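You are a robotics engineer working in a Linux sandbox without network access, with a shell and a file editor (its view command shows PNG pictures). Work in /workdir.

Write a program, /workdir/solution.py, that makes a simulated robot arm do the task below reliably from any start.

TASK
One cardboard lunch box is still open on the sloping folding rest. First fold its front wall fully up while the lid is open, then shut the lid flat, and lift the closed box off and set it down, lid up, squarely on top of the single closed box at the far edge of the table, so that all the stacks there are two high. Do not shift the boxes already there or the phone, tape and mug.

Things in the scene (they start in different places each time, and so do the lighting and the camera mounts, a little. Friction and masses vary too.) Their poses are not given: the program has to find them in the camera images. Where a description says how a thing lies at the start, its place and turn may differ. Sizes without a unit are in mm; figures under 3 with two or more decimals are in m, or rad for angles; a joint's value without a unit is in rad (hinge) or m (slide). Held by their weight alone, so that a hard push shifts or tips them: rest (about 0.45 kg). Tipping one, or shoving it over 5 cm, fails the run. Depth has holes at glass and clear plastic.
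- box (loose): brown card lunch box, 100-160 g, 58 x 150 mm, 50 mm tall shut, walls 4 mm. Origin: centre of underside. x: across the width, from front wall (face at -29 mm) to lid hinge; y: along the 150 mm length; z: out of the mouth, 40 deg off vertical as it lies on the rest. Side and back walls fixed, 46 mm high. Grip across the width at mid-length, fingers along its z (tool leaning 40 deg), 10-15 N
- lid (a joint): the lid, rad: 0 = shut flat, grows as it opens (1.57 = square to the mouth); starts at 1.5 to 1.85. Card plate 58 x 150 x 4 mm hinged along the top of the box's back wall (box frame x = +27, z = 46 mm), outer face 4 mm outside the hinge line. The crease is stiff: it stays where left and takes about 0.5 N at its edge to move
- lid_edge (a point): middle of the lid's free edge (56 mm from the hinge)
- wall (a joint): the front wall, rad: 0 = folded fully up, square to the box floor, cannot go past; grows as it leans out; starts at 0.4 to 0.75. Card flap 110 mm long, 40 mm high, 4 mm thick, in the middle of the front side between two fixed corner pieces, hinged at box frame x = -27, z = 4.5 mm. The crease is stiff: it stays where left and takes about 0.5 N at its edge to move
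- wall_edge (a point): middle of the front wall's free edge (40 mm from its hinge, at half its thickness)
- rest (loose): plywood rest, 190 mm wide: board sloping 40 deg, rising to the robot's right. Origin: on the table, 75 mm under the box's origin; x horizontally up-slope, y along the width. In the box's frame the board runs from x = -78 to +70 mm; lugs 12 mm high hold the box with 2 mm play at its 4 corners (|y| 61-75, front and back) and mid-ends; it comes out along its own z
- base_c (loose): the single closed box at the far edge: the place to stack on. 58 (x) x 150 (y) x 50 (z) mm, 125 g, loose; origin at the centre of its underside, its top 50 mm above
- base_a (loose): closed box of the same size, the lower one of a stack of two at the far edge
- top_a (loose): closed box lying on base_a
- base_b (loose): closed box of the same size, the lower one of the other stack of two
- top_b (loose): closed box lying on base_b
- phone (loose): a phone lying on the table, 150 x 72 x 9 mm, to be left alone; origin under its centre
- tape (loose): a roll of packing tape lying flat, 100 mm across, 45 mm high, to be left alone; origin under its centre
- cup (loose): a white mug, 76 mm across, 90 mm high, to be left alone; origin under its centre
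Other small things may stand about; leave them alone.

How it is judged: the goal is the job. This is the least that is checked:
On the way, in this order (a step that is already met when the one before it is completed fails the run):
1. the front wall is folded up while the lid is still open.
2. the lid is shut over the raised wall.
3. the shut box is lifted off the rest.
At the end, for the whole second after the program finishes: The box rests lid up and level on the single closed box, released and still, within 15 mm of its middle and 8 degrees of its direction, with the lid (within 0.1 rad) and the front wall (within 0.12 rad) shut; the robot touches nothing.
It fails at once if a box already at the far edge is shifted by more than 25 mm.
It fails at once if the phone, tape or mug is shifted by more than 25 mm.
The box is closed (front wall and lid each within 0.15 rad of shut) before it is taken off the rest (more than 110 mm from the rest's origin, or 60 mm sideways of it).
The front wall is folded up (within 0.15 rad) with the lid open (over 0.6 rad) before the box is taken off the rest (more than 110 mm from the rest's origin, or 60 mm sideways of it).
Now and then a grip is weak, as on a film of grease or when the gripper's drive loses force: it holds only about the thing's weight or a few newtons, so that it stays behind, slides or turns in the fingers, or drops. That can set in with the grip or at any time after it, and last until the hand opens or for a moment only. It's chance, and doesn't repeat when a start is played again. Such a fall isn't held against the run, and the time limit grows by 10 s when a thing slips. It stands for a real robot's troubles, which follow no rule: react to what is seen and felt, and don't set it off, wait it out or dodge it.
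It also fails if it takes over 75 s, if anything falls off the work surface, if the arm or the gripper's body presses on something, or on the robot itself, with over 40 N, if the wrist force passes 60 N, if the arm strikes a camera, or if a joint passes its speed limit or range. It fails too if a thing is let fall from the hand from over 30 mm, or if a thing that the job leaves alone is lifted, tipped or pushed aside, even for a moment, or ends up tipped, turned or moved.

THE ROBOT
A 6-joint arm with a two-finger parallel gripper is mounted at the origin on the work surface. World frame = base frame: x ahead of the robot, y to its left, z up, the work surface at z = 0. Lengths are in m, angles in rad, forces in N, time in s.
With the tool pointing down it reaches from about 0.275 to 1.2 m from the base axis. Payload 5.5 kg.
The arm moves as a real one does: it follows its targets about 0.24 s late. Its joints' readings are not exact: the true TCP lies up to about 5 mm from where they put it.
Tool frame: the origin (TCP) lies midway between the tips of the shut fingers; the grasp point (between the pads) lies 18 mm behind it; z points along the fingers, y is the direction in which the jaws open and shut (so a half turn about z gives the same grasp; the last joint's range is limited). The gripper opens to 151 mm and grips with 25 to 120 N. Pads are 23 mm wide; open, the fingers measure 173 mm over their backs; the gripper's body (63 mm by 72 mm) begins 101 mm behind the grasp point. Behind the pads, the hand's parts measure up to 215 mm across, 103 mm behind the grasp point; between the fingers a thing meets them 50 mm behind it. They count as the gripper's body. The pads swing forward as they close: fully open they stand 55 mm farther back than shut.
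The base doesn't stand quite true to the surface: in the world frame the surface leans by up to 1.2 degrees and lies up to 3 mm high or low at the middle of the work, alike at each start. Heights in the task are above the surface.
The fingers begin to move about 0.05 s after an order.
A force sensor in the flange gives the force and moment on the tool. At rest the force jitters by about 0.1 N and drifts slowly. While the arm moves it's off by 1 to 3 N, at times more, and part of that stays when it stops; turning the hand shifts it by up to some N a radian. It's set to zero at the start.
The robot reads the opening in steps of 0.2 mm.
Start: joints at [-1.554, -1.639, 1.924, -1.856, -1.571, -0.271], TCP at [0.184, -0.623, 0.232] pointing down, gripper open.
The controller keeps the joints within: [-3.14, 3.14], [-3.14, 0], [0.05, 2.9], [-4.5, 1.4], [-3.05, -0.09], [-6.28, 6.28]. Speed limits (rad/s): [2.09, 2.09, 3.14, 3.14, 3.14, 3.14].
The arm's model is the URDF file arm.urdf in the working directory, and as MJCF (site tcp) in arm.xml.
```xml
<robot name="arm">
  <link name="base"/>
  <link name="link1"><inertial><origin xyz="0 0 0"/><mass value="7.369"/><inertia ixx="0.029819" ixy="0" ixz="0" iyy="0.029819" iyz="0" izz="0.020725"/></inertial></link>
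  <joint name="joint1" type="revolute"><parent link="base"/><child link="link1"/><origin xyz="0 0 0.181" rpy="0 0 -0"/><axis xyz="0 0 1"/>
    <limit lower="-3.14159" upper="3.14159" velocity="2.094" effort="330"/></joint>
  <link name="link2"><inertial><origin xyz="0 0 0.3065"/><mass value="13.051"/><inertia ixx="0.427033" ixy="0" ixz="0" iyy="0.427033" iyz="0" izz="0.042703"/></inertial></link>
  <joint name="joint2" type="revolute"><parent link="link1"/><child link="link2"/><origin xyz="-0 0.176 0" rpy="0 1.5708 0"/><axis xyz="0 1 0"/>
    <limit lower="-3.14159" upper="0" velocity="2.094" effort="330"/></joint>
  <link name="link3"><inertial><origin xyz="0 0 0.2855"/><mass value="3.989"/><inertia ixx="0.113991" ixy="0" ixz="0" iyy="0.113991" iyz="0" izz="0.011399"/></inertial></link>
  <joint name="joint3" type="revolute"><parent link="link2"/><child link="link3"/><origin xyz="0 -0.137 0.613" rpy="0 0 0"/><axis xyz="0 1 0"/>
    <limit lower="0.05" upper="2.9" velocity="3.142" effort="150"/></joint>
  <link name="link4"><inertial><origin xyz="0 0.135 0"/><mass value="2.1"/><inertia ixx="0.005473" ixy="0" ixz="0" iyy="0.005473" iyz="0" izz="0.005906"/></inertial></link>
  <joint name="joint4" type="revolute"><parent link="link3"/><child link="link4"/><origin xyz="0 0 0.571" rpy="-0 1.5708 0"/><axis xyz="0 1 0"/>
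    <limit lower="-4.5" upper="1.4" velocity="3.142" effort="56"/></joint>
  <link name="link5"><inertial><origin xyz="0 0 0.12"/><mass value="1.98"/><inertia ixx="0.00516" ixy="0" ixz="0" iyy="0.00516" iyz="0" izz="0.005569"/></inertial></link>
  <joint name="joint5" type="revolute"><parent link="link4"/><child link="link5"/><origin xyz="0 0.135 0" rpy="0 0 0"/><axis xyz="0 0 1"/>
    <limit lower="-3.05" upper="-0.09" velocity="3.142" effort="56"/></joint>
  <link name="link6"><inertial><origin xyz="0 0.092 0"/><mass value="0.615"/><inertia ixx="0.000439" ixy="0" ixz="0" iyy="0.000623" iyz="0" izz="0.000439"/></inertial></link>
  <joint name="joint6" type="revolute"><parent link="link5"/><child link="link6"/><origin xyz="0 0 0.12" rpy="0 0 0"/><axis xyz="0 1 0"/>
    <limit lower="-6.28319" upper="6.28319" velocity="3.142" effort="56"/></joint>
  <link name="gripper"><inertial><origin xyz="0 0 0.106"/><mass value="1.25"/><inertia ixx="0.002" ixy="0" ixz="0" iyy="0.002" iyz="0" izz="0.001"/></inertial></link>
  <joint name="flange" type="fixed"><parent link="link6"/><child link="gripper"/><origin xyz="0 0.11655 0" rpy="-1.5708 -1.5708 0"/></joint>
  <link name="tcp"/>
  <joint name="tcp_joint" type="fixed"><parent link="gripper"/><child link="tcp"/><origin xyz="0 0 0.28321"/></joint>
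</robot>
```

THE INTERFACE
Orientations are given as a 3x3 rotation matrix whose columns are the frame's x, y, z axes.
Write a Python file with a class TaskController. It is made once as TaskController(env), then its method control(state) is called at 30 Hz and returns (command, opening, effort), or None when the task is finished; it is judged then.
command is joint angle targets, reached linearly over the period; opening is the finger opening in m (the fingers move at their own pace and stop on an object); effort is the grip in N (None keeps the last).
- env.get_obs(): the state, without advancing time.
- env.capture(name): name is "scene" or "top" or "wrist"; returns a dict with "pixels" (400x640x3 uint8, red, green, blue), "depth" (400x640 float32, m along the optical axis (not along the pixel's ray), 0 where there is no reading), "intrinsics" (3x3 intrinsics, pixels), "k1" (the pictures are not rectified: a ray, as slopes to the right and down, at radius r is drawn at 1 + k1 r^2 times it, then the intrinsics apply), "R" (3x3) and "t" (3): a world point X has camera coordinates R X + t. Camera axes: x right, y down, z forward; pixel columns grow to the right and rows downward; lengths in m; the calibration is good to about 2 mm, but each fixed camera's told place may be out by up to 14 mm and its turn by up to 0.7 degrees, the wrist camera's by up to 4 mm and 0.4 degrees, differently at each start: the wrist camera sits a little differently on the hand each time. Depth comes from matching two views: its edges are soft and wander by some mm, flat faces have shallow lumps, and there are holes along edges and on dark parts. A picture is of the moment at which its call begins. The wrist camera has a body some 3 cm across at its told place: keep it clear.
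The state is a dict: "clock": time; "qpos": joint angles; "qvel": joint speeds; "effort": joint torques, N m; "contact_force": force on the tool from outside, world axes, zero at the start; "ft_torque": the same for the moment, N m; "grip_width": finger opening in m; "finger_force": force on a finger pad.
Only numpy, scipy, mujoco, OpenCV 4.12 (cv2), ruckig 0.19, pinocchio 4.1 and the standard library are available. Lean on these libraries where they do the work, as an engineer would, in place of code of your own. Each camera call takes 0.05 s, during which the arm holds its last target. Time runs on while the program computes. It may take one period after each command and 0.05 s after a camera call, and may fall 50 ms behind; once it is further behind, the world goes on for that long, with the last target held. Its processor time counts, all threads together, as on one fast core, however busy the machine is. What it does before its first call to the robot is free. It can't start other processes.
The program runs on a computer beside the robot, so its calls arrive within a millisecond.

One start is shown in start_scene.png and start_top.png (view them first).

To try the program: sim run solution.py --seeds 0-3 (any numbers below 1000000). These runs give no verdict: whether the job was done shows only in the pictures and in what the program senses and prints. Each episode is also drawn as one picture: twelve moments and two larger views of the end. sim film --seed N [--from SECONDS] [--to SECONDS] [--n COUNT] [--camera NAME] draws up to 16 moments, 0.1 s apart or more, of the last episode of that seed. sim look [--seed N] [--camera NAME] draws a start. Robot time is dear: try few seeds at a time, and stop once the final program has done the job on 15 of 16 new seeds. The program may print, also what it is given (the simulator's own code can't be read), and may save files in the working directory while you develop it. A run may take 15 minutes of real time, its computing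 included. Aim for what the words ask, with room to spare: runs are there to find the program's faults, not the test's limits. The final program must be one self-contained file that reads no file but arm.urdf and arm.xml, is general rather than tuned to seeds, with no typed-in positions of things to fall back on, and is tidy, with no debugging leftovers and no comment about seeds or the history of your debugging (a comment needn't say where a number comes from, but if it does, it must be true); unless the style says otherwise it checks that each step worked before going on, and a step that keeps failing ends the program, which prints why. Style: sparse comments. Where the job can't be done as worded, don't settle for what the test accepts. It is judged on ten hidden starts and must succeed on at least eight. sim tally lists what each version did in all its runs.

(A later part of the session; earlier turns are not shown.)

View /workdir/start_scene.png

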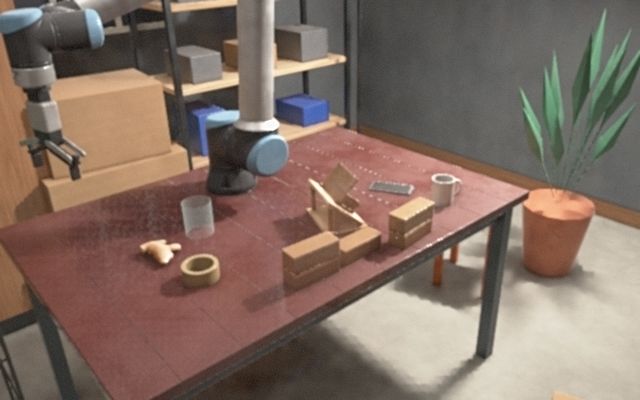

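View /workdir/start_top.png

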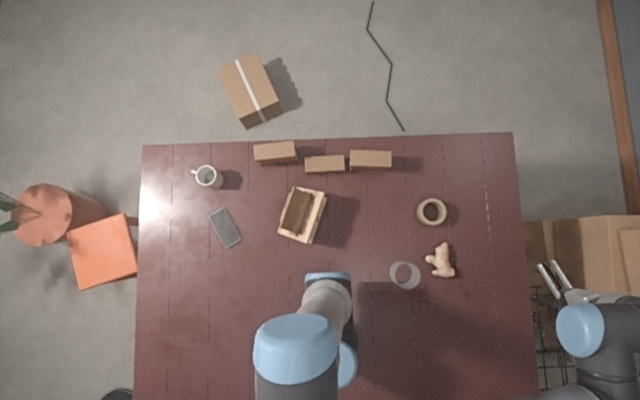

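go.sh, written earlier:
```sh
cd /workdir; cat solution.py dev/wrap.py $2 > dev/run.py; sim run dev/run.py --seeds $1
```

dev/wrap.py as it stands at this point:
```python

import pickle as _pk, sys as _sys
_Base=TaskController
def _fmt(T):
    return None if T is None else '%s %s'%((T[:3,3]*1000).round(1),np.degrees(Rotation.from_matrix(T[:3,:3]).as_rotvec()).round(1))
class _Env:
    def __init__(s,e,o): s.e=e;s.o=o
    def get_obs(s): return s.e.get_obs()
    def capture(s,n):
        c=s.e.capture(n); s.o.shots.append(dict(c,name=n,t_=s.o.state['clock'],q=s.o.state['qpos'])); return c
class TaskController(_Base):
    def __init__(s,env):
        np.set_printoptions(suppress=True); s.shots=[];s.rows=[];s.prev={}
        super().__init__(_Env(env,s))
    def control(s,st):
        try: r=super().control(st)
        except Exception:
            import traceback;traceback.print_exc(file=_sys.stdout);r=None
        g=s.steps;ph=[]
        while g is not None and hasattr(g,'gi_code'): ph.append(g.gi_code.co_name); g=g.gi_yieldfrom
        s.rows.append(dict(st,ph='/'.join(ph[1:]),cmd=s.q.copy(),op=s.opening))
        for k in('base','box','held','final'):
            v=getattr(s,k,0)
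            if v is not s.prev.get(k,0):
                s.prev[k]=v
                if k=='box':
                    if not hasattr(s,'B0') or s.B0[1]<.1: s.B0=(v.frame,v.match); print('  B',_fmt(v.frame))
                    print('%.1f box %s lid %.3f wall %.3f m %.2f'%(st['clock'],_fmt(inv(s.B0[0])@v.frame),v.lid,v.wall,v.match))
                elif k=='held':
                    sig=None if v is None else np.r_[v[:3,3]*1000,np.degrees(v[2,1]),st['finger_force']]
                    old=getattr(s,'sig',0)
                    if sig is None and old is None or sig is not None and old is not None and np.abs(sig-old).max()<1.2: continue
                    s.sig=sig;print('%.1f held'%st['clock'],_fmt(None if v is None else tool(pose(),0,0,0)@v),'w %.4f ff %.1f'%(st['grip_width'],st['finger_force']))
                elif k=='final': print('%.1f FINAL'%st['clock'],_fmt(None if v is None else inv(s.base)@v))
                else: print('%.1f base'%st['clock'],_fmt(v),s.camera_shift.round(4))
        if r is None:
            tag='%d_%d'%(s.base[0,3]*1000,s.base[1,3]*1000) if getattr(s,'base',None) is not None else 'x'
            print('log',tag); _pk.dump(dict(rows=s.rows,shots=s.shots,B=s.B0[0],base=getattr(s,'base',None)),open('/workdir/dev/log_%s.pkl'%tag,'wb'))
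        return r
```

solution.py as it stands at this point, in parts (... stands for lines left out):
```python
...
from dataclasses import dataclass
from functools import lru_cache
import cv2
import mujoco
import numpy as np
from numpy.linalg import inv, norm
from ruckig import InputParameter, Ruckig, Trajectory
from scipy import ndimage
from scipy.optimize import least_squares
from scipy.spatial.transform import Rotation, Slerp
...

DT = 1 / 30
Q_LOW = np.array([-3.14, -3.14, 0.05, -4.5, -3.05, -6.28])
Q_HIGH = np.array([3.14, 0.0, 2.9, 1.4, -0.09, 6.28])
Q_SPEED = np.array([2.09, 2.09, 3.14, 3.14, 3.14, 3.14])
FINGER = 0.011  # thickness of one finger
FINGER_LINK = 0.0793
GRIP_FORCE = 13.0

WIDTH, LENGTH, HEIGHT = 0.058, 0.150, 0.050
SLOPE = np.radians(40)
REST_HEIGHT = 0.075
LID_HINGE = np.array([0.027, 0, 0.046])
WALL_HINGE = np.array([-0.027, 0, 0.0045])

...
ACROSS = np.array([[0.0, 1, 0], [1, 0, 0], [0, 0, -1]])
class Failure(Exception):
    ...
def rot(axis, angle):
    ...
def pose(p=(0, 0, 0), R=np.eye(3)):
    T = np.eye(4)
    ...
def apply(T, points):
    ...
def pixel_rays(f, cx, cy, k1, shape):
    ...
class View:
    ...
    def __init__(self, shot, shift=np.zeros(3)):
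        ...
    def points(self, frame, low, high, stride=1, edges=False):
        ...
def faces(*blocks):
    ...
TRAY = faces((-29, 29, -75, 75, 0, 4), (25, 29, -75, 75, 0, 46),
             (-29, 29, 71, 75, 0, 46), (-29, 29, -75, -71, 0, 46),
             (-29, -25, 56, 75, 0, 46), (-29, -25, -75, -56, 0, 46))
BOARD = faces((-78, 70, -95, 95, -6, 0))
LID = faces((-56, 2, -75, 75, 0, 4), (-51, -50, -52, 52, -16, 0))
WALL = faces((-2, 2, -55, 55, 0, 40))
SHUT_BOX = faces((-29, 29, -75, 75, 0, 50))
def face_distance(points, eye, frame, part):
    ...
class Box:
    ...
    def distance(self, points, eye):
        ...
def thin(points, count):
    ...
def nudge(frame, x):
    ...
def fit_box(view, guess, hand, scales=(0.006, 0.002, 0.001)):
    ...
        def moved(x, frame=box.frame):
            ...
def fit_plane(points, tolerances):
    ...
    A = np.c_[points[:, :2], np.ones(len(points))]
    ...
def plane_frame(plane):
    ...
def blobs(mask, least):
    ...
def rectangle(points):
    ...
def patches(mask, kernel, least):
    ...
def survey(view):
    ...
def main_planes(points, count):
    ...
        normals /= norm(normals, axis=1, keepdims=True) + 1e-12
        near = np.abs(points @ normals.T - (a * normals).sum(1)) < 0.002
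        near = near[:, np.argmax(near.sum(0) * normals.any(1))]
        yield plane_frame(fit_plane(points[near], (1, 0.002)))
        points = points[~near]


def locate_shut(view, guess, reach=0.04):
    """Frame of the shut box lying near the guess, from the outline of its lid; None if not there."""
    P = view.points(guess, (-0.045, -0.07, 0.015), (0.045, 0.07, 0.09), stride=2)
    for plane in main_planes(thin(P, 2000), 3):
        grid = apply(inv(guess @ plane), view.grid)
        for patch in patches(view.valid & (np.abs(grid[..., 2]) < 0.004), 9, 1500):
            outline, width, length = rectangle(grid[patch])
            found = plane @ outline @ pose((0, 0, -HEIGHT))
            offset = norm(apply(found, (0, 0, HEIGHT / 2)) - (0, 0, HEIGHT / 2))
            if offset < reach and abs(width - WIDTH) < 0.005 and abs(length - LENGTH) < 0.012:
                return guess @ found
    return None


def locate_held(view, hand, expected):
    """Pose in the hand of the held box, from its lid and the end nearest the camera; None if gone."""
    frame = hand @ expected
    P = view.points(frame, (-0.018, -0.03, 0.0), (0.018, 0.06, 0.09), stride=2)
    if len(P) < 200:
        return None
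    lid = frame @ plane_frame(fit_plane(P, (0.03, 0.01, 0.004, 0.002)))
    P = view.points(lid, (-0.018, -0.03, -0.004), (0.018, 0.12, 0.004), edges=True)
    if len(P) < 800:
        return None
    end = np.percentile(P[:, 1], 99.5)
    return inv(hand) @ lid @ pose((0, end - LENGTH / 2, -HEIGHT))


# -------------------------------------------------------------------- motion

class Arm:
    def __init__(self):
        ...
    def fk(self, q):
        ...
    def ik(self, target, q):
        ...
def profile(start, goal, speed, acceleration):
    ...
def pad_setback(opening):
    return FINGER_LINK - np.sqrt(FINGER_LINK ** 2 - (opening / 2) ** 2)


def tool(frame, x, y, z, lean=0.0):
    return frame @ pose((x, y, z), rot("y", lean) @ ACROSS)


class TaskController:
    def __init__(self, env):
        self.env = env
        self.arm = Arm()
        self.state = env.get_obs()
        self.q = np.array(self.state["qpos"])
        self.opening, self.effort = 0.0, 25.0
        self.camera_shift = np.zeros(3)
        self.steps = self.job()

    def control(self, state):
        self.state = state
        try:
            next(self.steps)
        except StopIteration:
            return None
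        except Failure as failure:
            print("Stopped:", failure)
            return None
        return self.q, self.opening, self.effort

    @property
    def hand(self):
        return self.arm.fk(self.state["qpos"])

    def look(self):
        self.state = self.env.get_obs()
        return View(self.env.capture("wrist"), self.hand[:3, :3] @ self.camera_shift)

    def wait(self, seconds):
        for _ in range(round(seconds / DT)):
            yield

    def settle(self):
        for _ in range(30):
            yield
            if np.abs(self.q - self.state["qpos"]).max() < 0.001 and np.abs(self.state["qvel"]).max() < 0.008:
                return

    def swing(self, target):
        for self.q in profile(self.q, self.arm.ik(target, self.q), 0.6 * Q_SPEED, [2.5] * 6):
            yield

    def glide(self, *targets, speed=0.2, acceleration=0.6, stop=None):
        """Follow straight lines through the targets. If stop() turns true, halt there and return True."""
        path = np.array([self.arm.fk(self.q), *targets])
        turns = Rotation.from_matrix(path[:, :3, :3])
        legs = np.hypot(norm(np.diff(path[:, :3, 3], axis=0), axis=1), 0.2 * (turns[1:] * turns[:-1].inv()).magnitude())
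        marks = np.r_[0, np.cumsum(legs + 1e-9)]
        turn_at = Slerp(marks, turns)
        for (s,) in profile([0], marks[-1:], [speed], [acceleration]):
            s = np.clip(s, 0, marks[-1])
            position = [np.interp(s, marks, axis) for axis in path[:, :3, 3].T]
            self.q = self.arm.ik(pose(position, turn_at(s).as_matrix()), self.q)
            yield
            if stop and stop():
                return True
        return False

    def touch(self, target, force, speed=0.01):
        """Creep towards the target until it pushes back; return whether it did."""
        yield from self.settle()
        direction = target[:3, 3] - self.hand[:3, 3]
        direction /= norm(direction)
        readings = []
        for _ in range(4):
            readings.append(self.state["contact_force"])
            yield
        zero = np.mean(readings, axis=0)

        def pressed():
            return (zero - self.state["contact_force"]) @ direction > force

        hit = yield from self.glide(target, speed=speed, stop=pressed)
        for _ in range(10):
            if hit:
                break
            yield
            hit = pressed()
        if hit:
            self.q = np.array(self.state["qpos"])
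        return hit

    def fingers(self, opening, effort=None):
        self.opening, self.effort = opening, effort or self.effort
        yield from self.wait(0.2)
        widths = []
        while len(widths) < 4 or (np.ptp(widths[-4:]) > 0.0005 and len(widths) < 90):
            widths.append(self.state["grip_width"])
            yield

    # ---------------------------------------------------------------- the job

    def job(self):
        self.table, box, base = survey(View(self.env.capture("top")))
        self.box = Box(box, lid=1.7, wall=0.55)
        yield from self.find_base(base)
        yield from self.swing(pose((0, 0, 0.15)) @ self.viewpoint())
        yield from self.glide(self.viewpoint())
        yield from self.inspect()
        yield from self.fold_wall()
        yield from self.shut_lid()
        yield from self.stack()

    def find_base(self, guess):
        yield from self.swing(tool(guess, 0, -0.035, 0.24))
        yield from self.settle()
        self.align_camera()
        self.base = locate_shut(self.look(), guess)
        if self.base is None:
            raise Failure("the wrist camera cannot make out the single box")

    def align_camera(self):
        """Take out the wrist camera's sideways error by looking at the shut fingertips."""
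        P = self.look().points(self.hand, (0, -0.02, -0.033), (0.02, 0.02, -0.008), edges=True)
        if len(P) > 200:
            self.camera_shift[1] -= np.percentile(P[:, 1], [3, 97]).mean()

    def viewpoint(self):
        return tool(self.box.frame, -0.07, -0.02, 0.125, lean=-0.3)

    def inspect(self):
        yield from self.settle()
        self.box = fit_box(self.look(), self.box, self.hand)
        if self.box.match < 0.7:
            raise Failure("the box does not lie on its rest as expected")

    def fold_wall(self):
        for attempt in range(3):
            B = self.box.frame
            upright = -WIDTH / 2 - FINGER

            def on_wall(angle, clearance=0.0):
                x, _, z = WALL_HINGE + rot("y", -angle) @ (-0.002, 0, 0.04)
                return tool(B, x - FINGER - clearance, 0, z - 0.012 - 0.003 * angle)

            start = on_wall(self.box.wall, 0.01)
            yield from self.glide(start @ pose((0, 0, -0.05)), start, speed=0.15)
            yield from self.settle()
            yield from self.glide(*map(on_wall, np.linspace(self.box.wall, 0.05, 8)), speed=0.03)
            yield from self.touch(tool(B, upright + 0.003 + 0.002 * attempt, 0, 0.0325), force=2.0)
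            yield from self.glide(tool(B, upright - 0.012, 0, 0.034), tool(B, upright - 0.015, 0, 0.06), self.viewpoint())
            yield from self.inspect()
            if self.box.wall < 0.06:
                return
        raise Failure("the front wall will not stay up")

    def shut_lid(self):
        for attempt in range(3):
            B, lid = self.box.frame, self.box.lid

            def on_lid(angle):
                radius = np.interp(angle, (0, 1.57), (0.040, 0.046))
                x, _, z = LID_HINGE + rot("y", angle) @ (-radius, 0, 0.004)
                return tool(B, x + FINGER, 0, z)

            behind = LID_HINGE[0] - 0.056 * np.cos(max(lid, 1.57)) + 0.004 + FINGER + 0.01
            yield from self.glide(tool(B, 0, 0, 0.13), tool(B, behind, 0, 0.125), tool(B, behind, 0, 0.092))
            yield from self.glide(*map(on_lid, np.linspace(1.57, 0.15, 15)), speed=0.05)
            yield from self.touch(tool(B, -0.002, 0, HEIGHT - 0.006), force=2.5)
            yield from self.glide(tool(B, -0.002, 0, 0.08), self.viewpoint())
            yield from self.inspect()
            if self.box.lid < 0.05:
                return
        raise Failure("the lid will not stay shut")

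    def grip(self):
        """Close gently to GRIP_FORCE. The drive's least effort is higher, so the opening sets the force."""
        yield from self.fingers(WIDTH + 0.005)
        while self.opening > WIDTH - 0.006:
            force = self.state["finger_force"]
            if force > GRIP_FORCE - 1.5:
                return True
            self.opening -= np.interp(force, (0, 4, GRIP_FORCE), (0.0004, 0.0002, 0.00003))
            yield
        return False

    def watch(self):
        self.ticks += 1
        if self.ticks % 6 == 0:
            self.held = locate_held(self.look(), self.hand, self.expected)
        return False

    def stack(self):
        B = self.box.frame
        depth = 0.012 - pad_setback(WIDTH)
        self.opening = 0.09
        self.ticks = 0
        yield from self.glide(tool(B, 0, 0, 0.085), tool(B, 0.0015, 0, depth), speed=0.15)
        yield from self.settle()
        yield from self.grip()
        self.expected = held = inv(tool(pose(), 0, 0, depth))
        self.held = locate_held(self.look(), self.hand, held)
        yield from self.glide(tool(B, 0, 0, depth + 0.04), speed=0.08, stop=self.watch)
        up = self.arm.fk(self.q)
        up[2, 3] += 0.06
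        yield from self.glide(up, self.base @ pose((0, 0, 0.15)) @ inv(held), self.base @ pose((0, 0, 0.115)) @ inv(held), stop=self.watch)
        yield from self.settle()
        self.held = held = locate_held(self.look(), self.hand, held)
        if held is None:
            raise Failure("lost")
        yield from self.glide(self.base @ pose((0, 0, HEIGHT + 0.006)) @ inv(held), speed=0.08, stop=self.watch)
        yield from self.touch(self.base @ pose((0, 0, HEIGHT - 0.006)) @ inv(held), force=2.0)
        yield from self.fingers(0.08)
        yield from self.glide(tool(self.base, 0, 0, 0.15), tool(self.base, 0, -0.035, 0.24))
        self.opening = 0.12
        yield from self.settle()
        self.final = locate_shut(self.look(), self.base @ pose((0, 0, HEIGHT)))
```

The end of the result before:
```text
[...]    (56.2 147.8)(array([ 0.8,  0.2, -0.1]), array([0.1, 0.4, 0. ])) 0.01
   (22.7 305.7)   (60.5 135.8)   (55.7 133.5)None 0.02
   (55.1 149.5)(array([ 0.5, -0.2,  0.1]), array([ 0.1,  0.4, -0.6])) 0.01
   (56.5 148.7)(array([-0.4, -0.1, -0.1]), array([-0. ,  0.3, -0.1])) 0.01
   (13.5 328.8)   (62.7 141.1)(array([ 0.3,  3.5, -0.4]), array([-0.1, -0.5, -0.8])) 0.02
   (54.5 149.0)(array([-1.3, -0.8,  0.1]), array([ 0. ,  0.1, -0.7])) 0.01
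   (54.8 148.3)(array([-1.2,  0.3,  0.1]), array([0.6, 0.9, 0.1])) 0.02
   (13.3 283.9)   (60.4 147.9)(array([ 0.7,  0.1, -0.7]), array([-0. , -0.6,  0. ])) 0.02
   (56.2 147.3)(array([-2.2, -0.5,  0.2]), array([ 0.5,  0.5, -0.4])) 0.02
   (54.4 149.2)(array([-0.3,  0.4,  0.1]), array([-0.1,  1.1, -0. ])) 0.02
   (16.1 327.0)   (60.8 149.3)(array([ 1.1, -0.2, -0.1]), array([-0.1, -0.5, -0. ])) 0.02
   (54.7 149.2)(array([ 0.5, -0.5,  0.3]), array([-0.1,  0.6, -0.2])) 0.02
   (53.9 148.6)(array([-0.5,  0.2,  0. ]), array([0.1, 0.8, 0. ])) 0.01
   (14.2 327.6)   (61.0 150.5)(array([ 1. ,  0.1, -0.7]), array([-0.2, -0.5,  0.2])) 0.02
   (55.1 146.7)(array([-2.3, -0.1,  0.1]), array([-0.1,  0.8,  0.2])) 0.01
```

```bash
cd /workdir; python - <<'E'
s=open('solution.py').read()
s=s.replace("abs(width - WIDTH) < 0.005 and abs(length - LENGTH) < 0.012","0.052 < width < 0.066 and abs(length - LENGTH) < 0.015")
s=s.replace("def locate_shut(view, guess, reach=0.04):","def locate_shut(view, guess):").replace("offset < reach and","offset < 0.045 and")
s=s.replace("GRIP_FORCE = 13.0\n","GRIP_FORCE = 13.0\nGRIP_GAIN = 8e-6  # m of opening per N of error, each period\n")
s=s.replace('''def locate_held(''','''def locate_fallen(view, before, table, rest, skew):
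    """Rough frame of the box wherever it lies now, from what the top camera sees that is new."""
    grid = apply(inv(table), view.grid + skew)
    on_rest = (np.abs(apply(inv(rest), view.grid + skew) - (0, 0, 0.053)) < (0.075, 0.09, 0.025)).all(2)
    risen = before.valid & (before.depth - view.depth > 0.02)
    found = patches(view.valid & (risen | on_rest) & (np.abs(grid[..., 2] - 0.11) < 0.09), 5, 150)
    if not found:
        raise Failure("the box is nowhere in sight")
    P = grid[max(found, key=np.sum)]
    frame = rectangle(P)[0]
    if frame[1, 0] > frame[0, 0]:  # of its two headings, the one it had on the way
        frame = frame @ pose(R=rot("z", np.pi))
    return table @ frame @ pose((0, 0, np.median(P[:, 2]) - HEIGHT))


def free_grip(view, box):
    """The place along the box, nearest its middle, where the open hand has room; None if there is none."""
    for y in (0.0, -0.02, 0.02):
        x, _, z = np.abs(view.points(box, (-0.09, y - 0.02, 0.012), (0.09, y + 0.02, 0.15))).T
        if np.sum((x > WIDTH / 2 + 0.006) & ((x < 0.055) | (z > 0.055))) < 25:
            return y
    return None


def locate_held(''')
s=s.replace('''    end = np.percentile(P[:, 1], 99.5)
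    return inv(hand) @ lid @ pose((0, end - LENGTH / 2, -HEIGHT))''','''    end = np.percentile(P[:, 1], 99.5)
    return inv(hand) @ lid @ pose((0, end - LENGTH / 2, -HEIGHT))


def displacement(a, b):
    """How far the ends of a box move between two poses."""
    ends = [(0, -LENGTH / 2, 0), (0, LENGTH / 2, 0)]
    return norm(apply(a, ends) - apply(b, ends), axis=1).max()''')
s=s.replace("None if gone.","None if unseen.")
a=s.index("class TaskController")
s=s[:a]+'''class TaskController:
    def __init__(self, env):
        self.env = env
        self.arm = Arm()
        self.state = env.get_obs()
        self.q = self.home = np.array(self.state["qpos"])
        self.opening = 0.0
        self.gentle = False  # whether the opening is being regulated to GRIP_FORCE
        self.camera_shift = np.zeros(3)
        self.last_look = 0.0
        self.steps = self.job()

    def control(self, state):
        self.state = state
        try:
            next(self.steps)
        except StopIteration:
            return None
        except Failure as failure:
            print("Stopped:", failure)
            return None
        if self.gentle:  # the drive's least effort is above GRIP_FORCE, so the opening sets the force
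            self.opening += GRIP_GAIN * (state["finger_force"] - GRIP_FORCE)
        return self.q, self.opening, LEAST_EFFORT

    @property
    def hand(self):
        return self.arm.fk(self.state["qpos"])

    def look(self):
        self.state = self.env.get_obs()
        self.last_look = self.state["clock"]
        return View(self.env.capture("wrist"), self.hand[:3, :3] @ self.camera_shift)

    def settle(self):
        for _ in range(30):
            yield
            if np.abs(self.q - self.state["qpos"]).max() < 0.001 and np.abs(self.state["qvel"]).max() < 0.008:
                return

    def halt(self):
        self.q = np.array(self.state["qpos"])

    def swing(self, q):
        for self.q in profile(self.q, q, 0.6 * Q_SPEED, [2.5] * 6):
            yield

    def swing_to(self, target):
        """Joint move, with the wrist wound the way that has the camera outwards or to the left."""
        bearing = np.arctan2(target[1, 3], target[0, 3])
        heading = np.angle(np.exp(-0.8j) * complex(*target[:2, 0])) + 0.8
        yield from self.swing(self.arm.ik(target, np.r_[bearing - 0.3, self.home[1:5], bearing - 0.3 - heading]))

    def glide(self, *targets, speed=0.2, stop=None):
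        """Follow straight lines through the targets. Break off and return True if stop() does."""
        path = np.array([self.arm.fk(self.q), *targets])
        turns = Rotation.from_matrix(path[:, :3, :3])
        legs = np.hypot(norm(np.diff(path[:, :3, 3], axis=0), axis=1), 0.2 * (turns[1:] * turns[:-1].inv()).magnitude())
        marks = np.r_[0, np.cumsum(legs + 1e-9)]
        turn_at = Slerp(marks, turns)
        for (s,) in profile([0], marks[-1:], [speed], [0.6]):
            s = np.clip(s, 0, marks[-1])
            position = [np.interp(s, marks, axis) for axis in path[:, :3, 3].T]
            self.q = self.arm.ik(pose(position, turn_at(s).as_matrix()), self.q)
            yield
            if stop and stop():
                return True
        return False

    def guard(self, target, force):
        """A test of whether something resists the way to the target with over this force."""
        direction = target[:3, 3] - self.hand[:3, 3]
        direction /= norm(direction)
        zero = self.state["contact_force"]
        return lambda: (zero - self.state["contact_force"]) @ direction > force

    def touch(self, target, force, speed=0.008):
        """Move towards the target until something pushes back; return whether it did."""
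        yield from self.settle()
        pressed = self.guard(target, force)
        hit = yield from self.glide(target, speed=speed, stop=pressed)
        for _ in range(12):
            if hit:
                self.halt()
                break
            yield
            hit = pressed()
        return hit

    def fingers(self, opening):
        self.opening, self.gentle = opening, False
        for _ in range(60):
            yield
            if abs(self.state["grip_width"] - opening) < 0.001:
                return
        raise Failure("the fingers are blocked")

    # ---------------------------------------------------------------- the job

    def job(self):
        self.overview = View(self.env.capture("top"))
        self.table, box, base = survey(self.overview)
        yield from self.find_base(base)
        self.box = Box(pose(self.skew) @ box, lid=1.7, wall=0.55)
        yield from self.swing_to(pose((0, 0, 0.15)) @ self.viewpoint())
        yield from self.glide(self.viewpoint())
        yield from self.inspect()
        yield from self.fold_wall()
        yield from self.shut_lid()
        yield from self.stack()

    def find_base(self, guess):
        yield from self.swing_to(above(guess, 0.24))
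        yield from self.settle()
        self.align_camera()
        self.base = locate_shut(self.look(), guess)
        if self.base is None:
            raise Failure("the wrist camera cannot make out the single box")
        self.skew = self.base[:3, 3] - guess[:3, 3]  # the top camera's error
        self.table = pose(self.skew) @ self.table

    def align_camera(self):
        """Take out the wrist camera's sideways error by looking at the shut fingertips."""
        P = self.look().points(self.hand, (0, -0.02, -0.033), (0.02, 0.02, -0.008), edges=True)
        if len(P) > 200:
            self.camera_shift[1] -= np.percentile(P[:, 1], [3, 97]).mean()

    def viewpoint(self):
        return tool(self.box.frame, -0.07, -0.02, 0.125, lean=-0.3)

    def inspect(self):
        yield from self.settle()
        box = fit_box(self.look(), self.box, self.hand)
        if box.match < 0.7:
            raise Failure("the box does not lie on its rest as expected")
        if box.lid < 0.6:  # the side walls that fix its place lengthwise are hidden
            box.frame = box.frame @ pose((0, (inv(box.frame) @ self.box.frame)[1, 3], 0))
        self.box = box

    def fold_wall(self):
        """Push the wall up with the shut fingertips, rising with its edge so that they do not bind."""
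        def on_wall(angle, push=0.0):
            x, _, z = WALL_HINGE + rot("y", -angle) @ (-0.002, 0, 0.04)
            return tool(self.box.frame, x - FINGER + push, 0, z - 0.012 - 0.003 * angle)

        for attempt in range(3):
            start = on_wall(self.box.wall, -0.01)
            yield from self.glide(back(start, 0.05), start, speed=0.15)
            yield from self.settle()
            yield from self.glide(*map(on_wall, np.linspace(self.box.wall, 0.05, 8)), speed=0.03)
            yield from self.touch(on_wall(0, 0.003 + 0.002 * attempt), force=2.0)
            clear = on_wall(0, -0.014)
            yield from self.glide(clear, back(clear, 0.03), self.viewpoint())
            yield from self.inspect()
            if self.box.lid < 0.7:
                raise Failure("the lid came down before the front wall was up")
            if self.box.wall < 0.05:
                return
        raise Failure("the front wall will not stay up")

    def shut_lid(self):
        """Reach behind the lid and follow it round its hinge with the shut fingertips."""
        def on_lid(angle):
            x, _, z = LID_HINGE + rot("y", angle) @ (-0.04 - 0.004 * angle, 0, 0.004)
            return tool(self.box.frame, x + FINGER, 0, z)

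        for _ in range(3):
            frame, lid = self.box.frame, self.box.lid
            if lid > 1.1:
                behind = LID_HINGE[0] - 0.056 * np.cos(max(lid, np.pi / 2)) + FINGER + 0.014
                approach = [tool(frame, 0, 0, 0.13), tool(frame, behind, 0, 0.125), tool(frame, behind, 0, 0.092)]
            else:
                approach = [back(on_lid(lid + 0.3), 0.04), on_lid(lid + 0.3)]
            yield from self.glide(*approach)
            yield from self.glide(*map(on_lid, np.linspace(min(lid + 0.3, np.pi / 2), 0.15, 15)), speed=0.05)
            yield from self.press_lid(frame)
            yield from self.glide(tool(frame, 0, 0, 0.08), self.viewpoint())
            yield from self.inspect()
            if self.box.wall > 0.08:
                raise Failure("the front wall came open under the lid")
            if self.box.lid < 0.04:
                return
        raise Failure("the lid will not stay shut")

    def press_lid(self, box):
        yield from self.touch(tool(box, -0.002, 0, HEIGHT - 0.006), force=2.5)

    def stack(self):
        goal = self.base @ pose((0, 0, HEIGHT))
        box, along = self.box.frame, 0.0
        for _ in range(4):
            expected = box
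            if (yield from self.pick(box, along)):
                expected = goal if (yield from self.carry()) and (yield from self.set_down(goal)) else None
            box, along = yield from self.find_box(expected)
            if displacement(box, goal) < 0.012 and abs((inv(goal) @ box)[0, 2]) > 0.05:
                box, along = yield from self.flatten(box)
            self.final = box
            error = inv(goal) @ box
            if norm(error[:3, 3]) < 0.008 and abs(error[1, 0]) < 0.07 and error[2, 2] > np.cos(0.05):
                print(f"Done: stacked {norm(error[:2, 3]) * 1000:.0f} mm from the middle.")
                return
            print("The box is not on the stack yet; picking it up again.")
            if along is None:
                raise Failure("there is no room for the fingers beside the box")
        raise Failure("the box keeps slipping from the fingers")

    def pick(self, box, along):
        """Grip the box and draw it out along its z. If it does not come along, leave it and return False."""
        grasp = tool(box, 0.001, along, 0.012 - pad_setback(WIDTH))
        self.opening = 0.082
        yield from self.glide(back(grasp, 0.09), back(grasp, 0.055))
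        if (yield from self.touch(grasp, force=6.0, speed=0.06)):
            yield from self.glide(back(grasp, 0.09))
            return False
        yield from self.fingers(WIDTH + 0.004)
        self.gentle = True
        for _ in range(90):
            yield
            if self.state["finger_force"] > GRIP_FORCE - 2.5:
                break
        self.held = inv(grasp) @ box
        self.measure_held()
        self.gripped = self.held
        if self.state["finger_force"] > GRIP_FORCE / 2:
            if not (yield from self.glide(back(grasp, 0.045), speed=0.08, stop=lambda: self.slip() > 0.005)):
                return True
            self.halt()
            yield from self.settle()
            self.measure_held()
            if self.holding():
                lifted = (inv(box) @ self.hand @ self.held)[2, 3]
                yield from self.touch(back(self.hand, -max(lifted, 0) - 0.002), force=3.0, speed=0.03)
        yield from self.fingers(0.082)
        yield from self.glide(back(grasp, 0.09))
        return False

    def holding(self):
        return self.state["grip_width"] > WIDTH - 0.004

    def measure_held(self):
        view = self.look()
        held = locate_held(view, self.hand, self.held)
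        if held is not None:
            self.held = held

    def slip(self):
        """How far the box has moved in the hand; infinite once it is gone. A failing grip is tightened."""
        if not self.holding():
            return np.inf
        if self.state["clock"] - self.last_look > 0.2:
            self.measure_held()
        moved = displacement(self.held, self.gripped)
        if moved > 0.005 or self.state["finger_force"] < GRIP_FORCE / 2:
            self.opening, self.gentle = 0.0, False
        return moved

    def carry(self):
        """Bring the box level over the single box, clear of the rest and the stacks."""
        for _ in range(4):
            box = self.arm.fk(self.q) @ self.held
            box[2, 3] = max(box[2, 3], self.base[2, 3] + 0.165)
            path = [T @ inv(self.held) for T in (box, self.base @ pose((0, 0, 0.15)))]
            if not (yield from self.glide(*path, stop=lambda: self.slip() > 0.02)):
                return True
            if self.slip() == np.inf:
                break
            self.gripped = self.held
        return self.holding()

    def set_down(self, goal):
        """Lower the box, aiming afresh whenever it moves in the hand, and let go once it rests."""
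        for height in (0.065, 0.006):
            for _ in range(4):
                self.gripped = self.held
                yield from self.glide(goal @ pose((0, 0, height)) @ inv(self.held), speed=0.1,
                                      stop=lambda: self.slip() > 0.004)
                yield from self.settle()
                self.measure_held()
                if not self.holding():
                    return False
                if self.slip() < 0.003:
                    break
        yield from self.touch(goal @ pose((0, 0, -0.006)) @ inv(self.held), force=2.0)
        yield from self.fingers(0.08)
        return True

    def find_box(self, expected):
        """The shut box's frame and a place to grip it: looked for where expected, else over the table."""
        yield from self.rise(0.2)
        self.opening, self.gentle = 0.09, False
        found = None if expected is None else (yield from self.spot(expected))
        if found is None:
            yield from self.rise(0.26)
            yield from self.swing(self.home)
            yield from self.settle()
            guess = locate_fallen(View(self.env.capture("top")), self.overview, self.table, self.box.frame, self.skew)
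            yield from self.swing_to(above(guess, 0.24))
            found = yield from self.spot(guess)
        if found is None:
            raise Failure("the box has fallen and does not lie lid up")
        return found

    def rise(self, height):
        hand = self.arm.fk(self.q)
        hand[2, 3] = max(hand[2, 3], height)
        yield from self.glide(hand)

    def spot(self, guess):
        for _ in range(2):
            yield from self.glide(above(guess, 0.19))
            yield from self.settle()
            view = self.look()
            box = locate_shut(view, guess)
            if box is None:
                return None
            if displacement(box, guess) < 0.03 and box[:3, 2] @ guess[:3, 2] > 0.97:
                break
            guess = box
        return box, free_grip(view, box)

    def flatten(self, box):
        """Press down a lid that has come ajar on the stack."""
        level = pose(box[:3, 3], self.base[:3, :3])
        level[2, 3] = self.base[2, 3] + HEIGHT
        self.opening = 0.0
        yield from self.glide(tool(level, -0.002, 0, HEIGHT + 0.02))
        yield from self.press_lid(level)
        return (yield from self.find_box(level))
'''
s=s.replace('''ACROSS)


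class Task''','''ACROSS)


def above(frame, height):
    """The hand pose from which the wrist camera looks squarely at a box's lid."""
    return tool(frame, 0.015, -0.035, height)


def back(hand, distance):
    return hand @ pose((0, 0, -distance))


class Task''')
s=s.replace("GRIP_FORCE = 13.0\n","LEAST_EFFORT = 25.0\nGRIP_FORCE = 13.0\n")
open('solution.py','w').write(s)
E
bash dev/go.sh 6-9
```

```text
seed 6: stopped at 8.24 s: the arm or the gripper's body pressed on something with over 40 N (gripper body on top_a_c0) (8.24 s, 0.31 s of it while the program computed)
  peaks (forces smoothed over 0.04 s; joint_speed as a share of its limit): {'wrist_N': 43.28, 'joint_speed': 0.6}
  printed:
    2.5 base [608.6 236.1  -2. ] [-0.6  1.  17.9] [ 0.     -0.0003  0.    ]
      B [547.3 -71.   79.5] [ -40.7  -26.5 -108.7]
    2.5 box [0. 0. 0.] [ 0. -0. -0.] lid 1.700 wall 0.550 m 0.00
      B [545.1 -69.3  74.2] [ -40.2  -25.2 -107.4]
    6.7 box [ 0. -0.  0.] [0. 0. 0.] lid 1.801 wall 0.458 m 0.96
seed 7: stopped at 37.19 s: the program stopped with an error, or used up its computing time (37.19 s, 0.71 s of it while the program computed)
  peaks (forces smoothed over 0.04 s; joint_speed as a share of its limit): {'wrist_N': 8.75, 'joint_speed': 0.6}
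  printed:
    Traceback (most recent call last):
      File "/workdir/dev/run.py", line 727, in control
        print('log',tag); _pk.dump(dict(rows=s.rows,shots=s.shots,B=s.B0[0],base=getattr(s,'base',None)),open('/workdir/dev/log_%s.pkl'%tag,'wb'))
                          ~~~~~~~~^^^^^^^^^^^^^^^^^^^^^^^^^^^^^^^^^^^^^^^^^^^^^^^^^^^^^^^^^^^^^^^^^^^^^^^^^^^^^^^^^^^^^^^^^^^^^^^^^^^^^^^^^^^^^^^^
    OSError: [Errno 27] File too large
    2.4 base [ 690.9 -110.3   -1. ] [-0.9  0.7 -7.5] [0.     0.0011 0.    ]
      B [486.5 166.7  70.7] [-34.8 -30.  -94.3]
    2.4 box [ 0. -0.  0.] [-0.  0.  0.] lid 1.700 wall 0.550 m 0.00
      B [485.7 165.9  71.5] [-36.6 -28.4 -95.4]
    6.6 box [0. 0. 0.] [ 0. -0. -0.] lid 1.804 wall 0.586 m 0.96
    13.1 box [ 0.1 -0.3 -0.3] [ 0.1  0.2 -0.1] lid 1.797 wall -0.001 m 0.97
    20.1 box [ 0.2 -0.3 -0.2] [-0.1  0.  -0.1] lid -0.000 wall -0.000 m 0.98
    25.2 held [-0.9 -0.5 -7.2] [ 0.1 -0.2 -0. ] w 0.0578 ff 10.6
    25.5 held [-1.  -0.6 -7.3] [0.2 0.  0. ] w 0.0578 ff 12.5
    Done: stacked 1 mm from the middle.
    37.1 FINAL [-0.5 -0.2 50. ] [0.2 0.2 0. ]
    log 690_-110
seed 8: stopped at 37.19 s: the program stopped with an error, or used up its computing time (37.19 s, 0.84 s of it while the program computed)
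  peaks (forces smoothed over 0.04 s; joint_speed as a share of its limit): {'wrist_N': 8.02, 'joint_speed': 0.6}
  printed:
    Traceback (most recent call last):
      File "/workdir/dev/run.py", line 727, in control
        print('log',tag); _pk.dump(dict(rows=s.rows,shots=s.shots,B=s.B0[0],base=getattr(s,'base',None)),open('/workdir/dev/log_%s.pkl'%tag,'wb'))
                          ~~~~~~~~^^^^^^^^^^^^^^^^^^^^^^^^^^^^^^^^^^^^^^^^^^^^^^^^^^^^^^^^^^^^^^^^^^^^^^^^^^^^^^^^^^^^^^^^^^^^^^^^^^^^^^^^^^^^^^^^
    OSError: [Errno 27] File too large
    2.3 base [682.1  38.6  -1.7] [-0.5  1.1 -3.5] [0.     0.0013 0.    ]
      B [415.7  94.3  74.8] [-33.5 -30.6 -89.5]
    2.3 box [-0.  0. -0.] [0. 0. 0.] lid 1.700 wall 0.550 m 0.00
      B [415.3  86.7  74.3] [-33.5 -30.4 -87.3]
    6.5 box [-0.  0. -0.] [ 0. -0. -0.] lid 1.735 wall 0.762 m 0.97
    13.3 box [-0.4  0.  -0.2] [ 0.  -0.  -0.3] lid 1.743 wall -0.026 m 0.98
    20.4 box [ 0.4  0.  -0.2] [ 0.  -0.3 -0.2] lid -0.003 wall -0.016 m 0.98
    25.7 held [-1.  -1.5 -8. ] [-0. -0.  0.] w 0.0578 ff 10.6
    25.9 held [-1.  -1.3 -8.1] [ 0. -0.  0.] w 0.0578 ff 12.4
    Done: stacked 1 mm from the middle.
    37.1 FINAL [ 0.7  0.3 49.8] [ 0.  -0.   0.2]
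    log 682_38
seed 9: stopped at 36.93 s: the program stopped with an error, or used up its computing time (36.93 s, 0.74 s of it while the program computed)
  peaks (forces smoothed over 0.04 s; joint_speed as a share of its limit): {'wrist_N': 7.24, 'joint_speed': 0.6}
  printed:
    Traceback (most recent call last):
      File "/workdir/dev/run.py", line 727, in control
        print('log',tag); _pk.dump(dict(rows=s.rows,shots=s.shots,B=s.B0[0],base=getattr(s,'base',None)),open('/workdir/dev/log_%s.pkl'%tag,'wb'))
                          ~~~~~~~~^^^^^^^^^^^^^^^^^^^^^^^^^^^^^^^^^^^^^^^^^^^^^^^^^^^^^^^^^^^^^^^^^^^^^^^^^^^^^^^^^^^^^^^^^^^^^^^^^^^^^^^^^^^^^^^^
    OSError: [Errno 27] File too large
    2.5 base [596.6 230.6  -4.1] [-0.6  0.8 -5.4] [ 0.     -0.0008  0.    ]
      B [ 513.7 -120.2   75.6] [-36.4 -28.9 -97.3]
    2.5 box [ 0.  0. -0.] [0. 0. 0.] lid 1.700 wall 0.550 m 0.00
      B [ 515.4 -126.    74.4] [-37.2 -27.9 -98.1]
    6.3 box [-0.  0. -0.] [-0. -0.  0.] lid 1.708 wall 0.698 m 0.96
    13.0 box [-0.1  0.1 -0.1] [0.1 0.2 0.1] lid 1.703 wall -0.004 m 0.97
    19.9 box [-0.1  0.1 -0.1] [-0.1 -0.1  0.2] lid 0.000 wall -0.000 m 0.98
    25.1 held [-0.9  0.2 -7.7] [ 0.3 -0.2 -0. ] w 0.0578 ff 10.5
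    25.4 held [-1.   0.2 -7.7] [ 0.3 -0.   0. ] w 0.0578 ff 12.5
    Done: stacked 0 mm from the middle.
    36.9 FINAL [ 0.1  0.3 50. ] [0.2 0.1 0.2]
    log 596_230
seed 6 drawn, picture: /workdir/pics/film_19_6.png
seed 7 drawn, picture: /workdir/pics/film_19_7.png
seed 8 drawn, picture: /workdir/pics/film_19_8.png
seed 9 drawn, picture: /workdir/pics/film_19_9.png
4 run
```

```bash
cd /workdir; rm dev/log_690* dev/log_682* dev/log_596*; sed -i "s|c=s.e.capture(n); s.o.shots.append(dict(c,name=n,t_=s.o.state\['clock'\],q=s.o.state\['qpos'\])); return c|c=s.e.capture(n); fast=np.abs(s.o.state['qvel']).max()>.02; s.n=getattr(s,'n',0)+1\n        if len(s.o.shots)<30 and (not fast or s.n%8==0): s.o.shots.append(dict(c,name=n,t_=s.o.state['clock'],q=s.o.state['qpos']))\n        return c|" dev/wrap.py; sim film --seed 6 --from 6.5 --to 8.3 --n 4 --camera top; ls pics
```

View /workdir/pics/film_19_6.png

```text
picture: /workdir/pics/part_0_6.png
film_15_1.png
film_15_2.png
film_15_3.png
film_15_4.png
film_15_5.png
film_15_6.png
film_19_6.png
film_19_7.png
film_19_8.png
film_19_9.png
film_6_0.png
film_6_3.png
film_8_0.png
film_8_1.png
film_9_0.png
part_0_6.png
```

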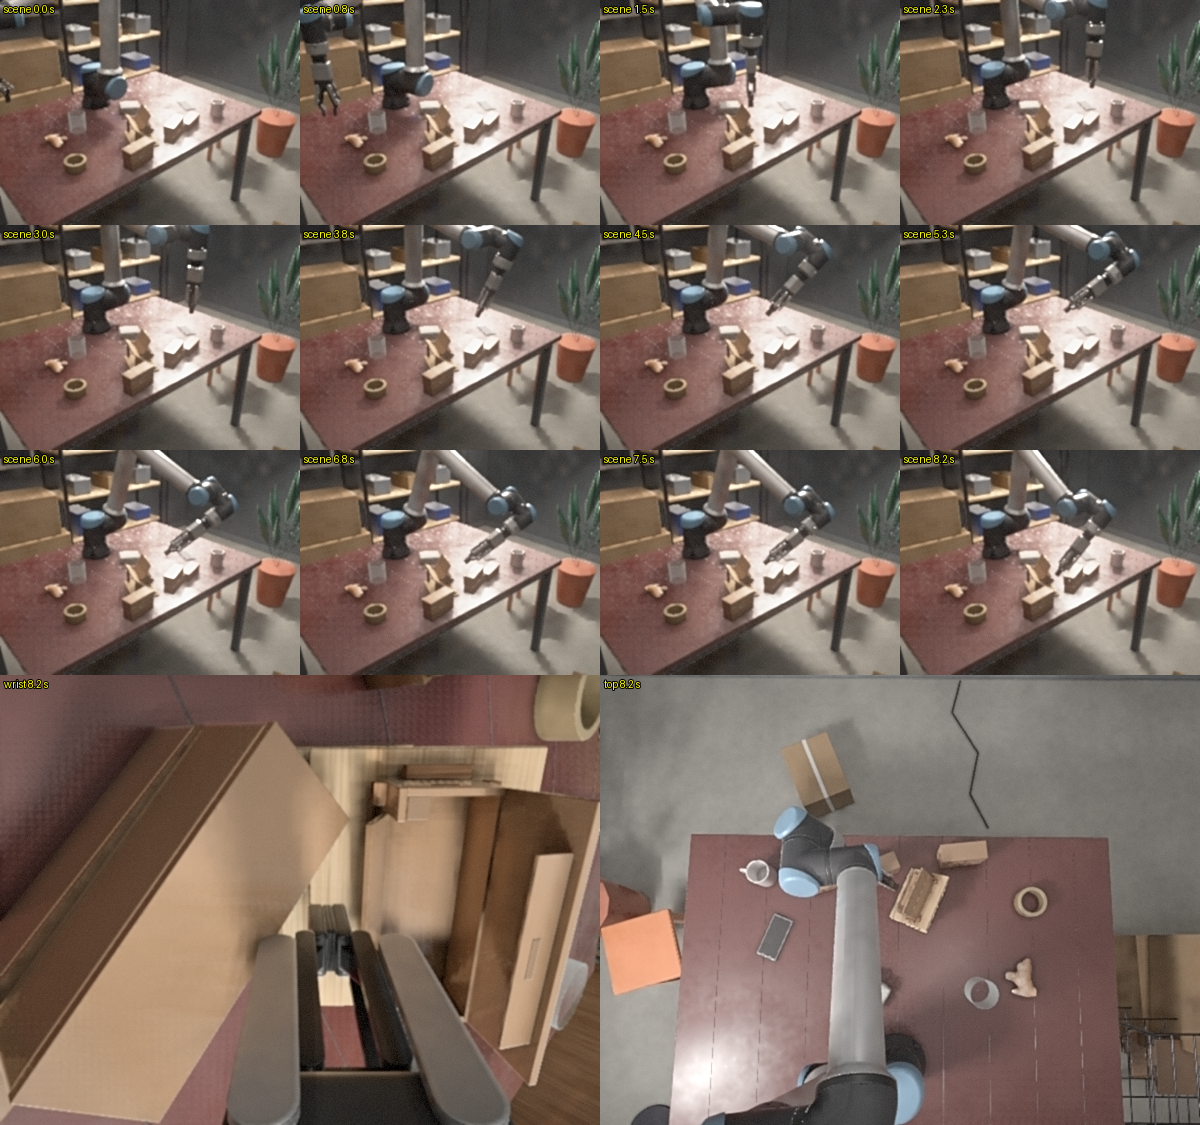

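```bash
cd /workdir; mkdir -p dev/tops; cat > dev/p2.py <<'E'
import pickle,time
class TaskController:
    def __init__(s, env):
        c=env.capture('top');n='%d'%(abs(c['t'][0])*1e7);print(n)
        pickle.dump(c,open('/workdir/dev/tops/%s.pkl'%n,'wb'))
    def control(s,st): return None
E
sim run dev/p2.py --seeds 6-53 > dev/tops.txt; tail -5 dev/tops.txt
cat > dev/t4.py <<'E'
import sys,pickle,time,glob,re;sys.path[:0]=['.','dev']
from solution import *
ims=[]
for sd,n in re.findall(r'seed (\d+): ran.*?printed:\s+(\d+)',open('dev/tops.txt').read(),re.S):
    c=pickle.load(open('dev/tops/%s.pkl'%n,'rb'));im=c['pixels'][...,::-1].copy();K=c['intrinsics']
    try:
        t,b,s=survey(View(c))
        for F,z,col in((b,.05,(0,255,0)),(s,.05,(255,0,0))):
            P=apply(F,[(-.029,-.075,z),(.029,-.075,z),(.029,.075,z),(-.029,.075,z)])@c['R'].T+c['t'];u=(P/P[:,2:])@K.T
            cv2.polylines(im,[u[:,:2].round().astype('i4')],True,col,1)
    except Failure as e: print(sd,e)
    ims.append(cv2.putText(im[115:290,180:460].copy(),sd,(3,170),0,.6,(0,255,255),2))
cv2.imwrite('dev/a.png',np.vstack([np.hstack(ims[i:i+6]) for i in range(0,len(ims),6)]))
E
python dev/t4.py
```

View /workdir/dev/a.png

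```text
seed 53: ran (1.35 s)
  peaks (forces smoothed over 0.04 s; joint_speed as a share of its limit): {'wrist_N': 0.03, 'joint_speed': 0.0}
  printed:
    201236
48 run
```

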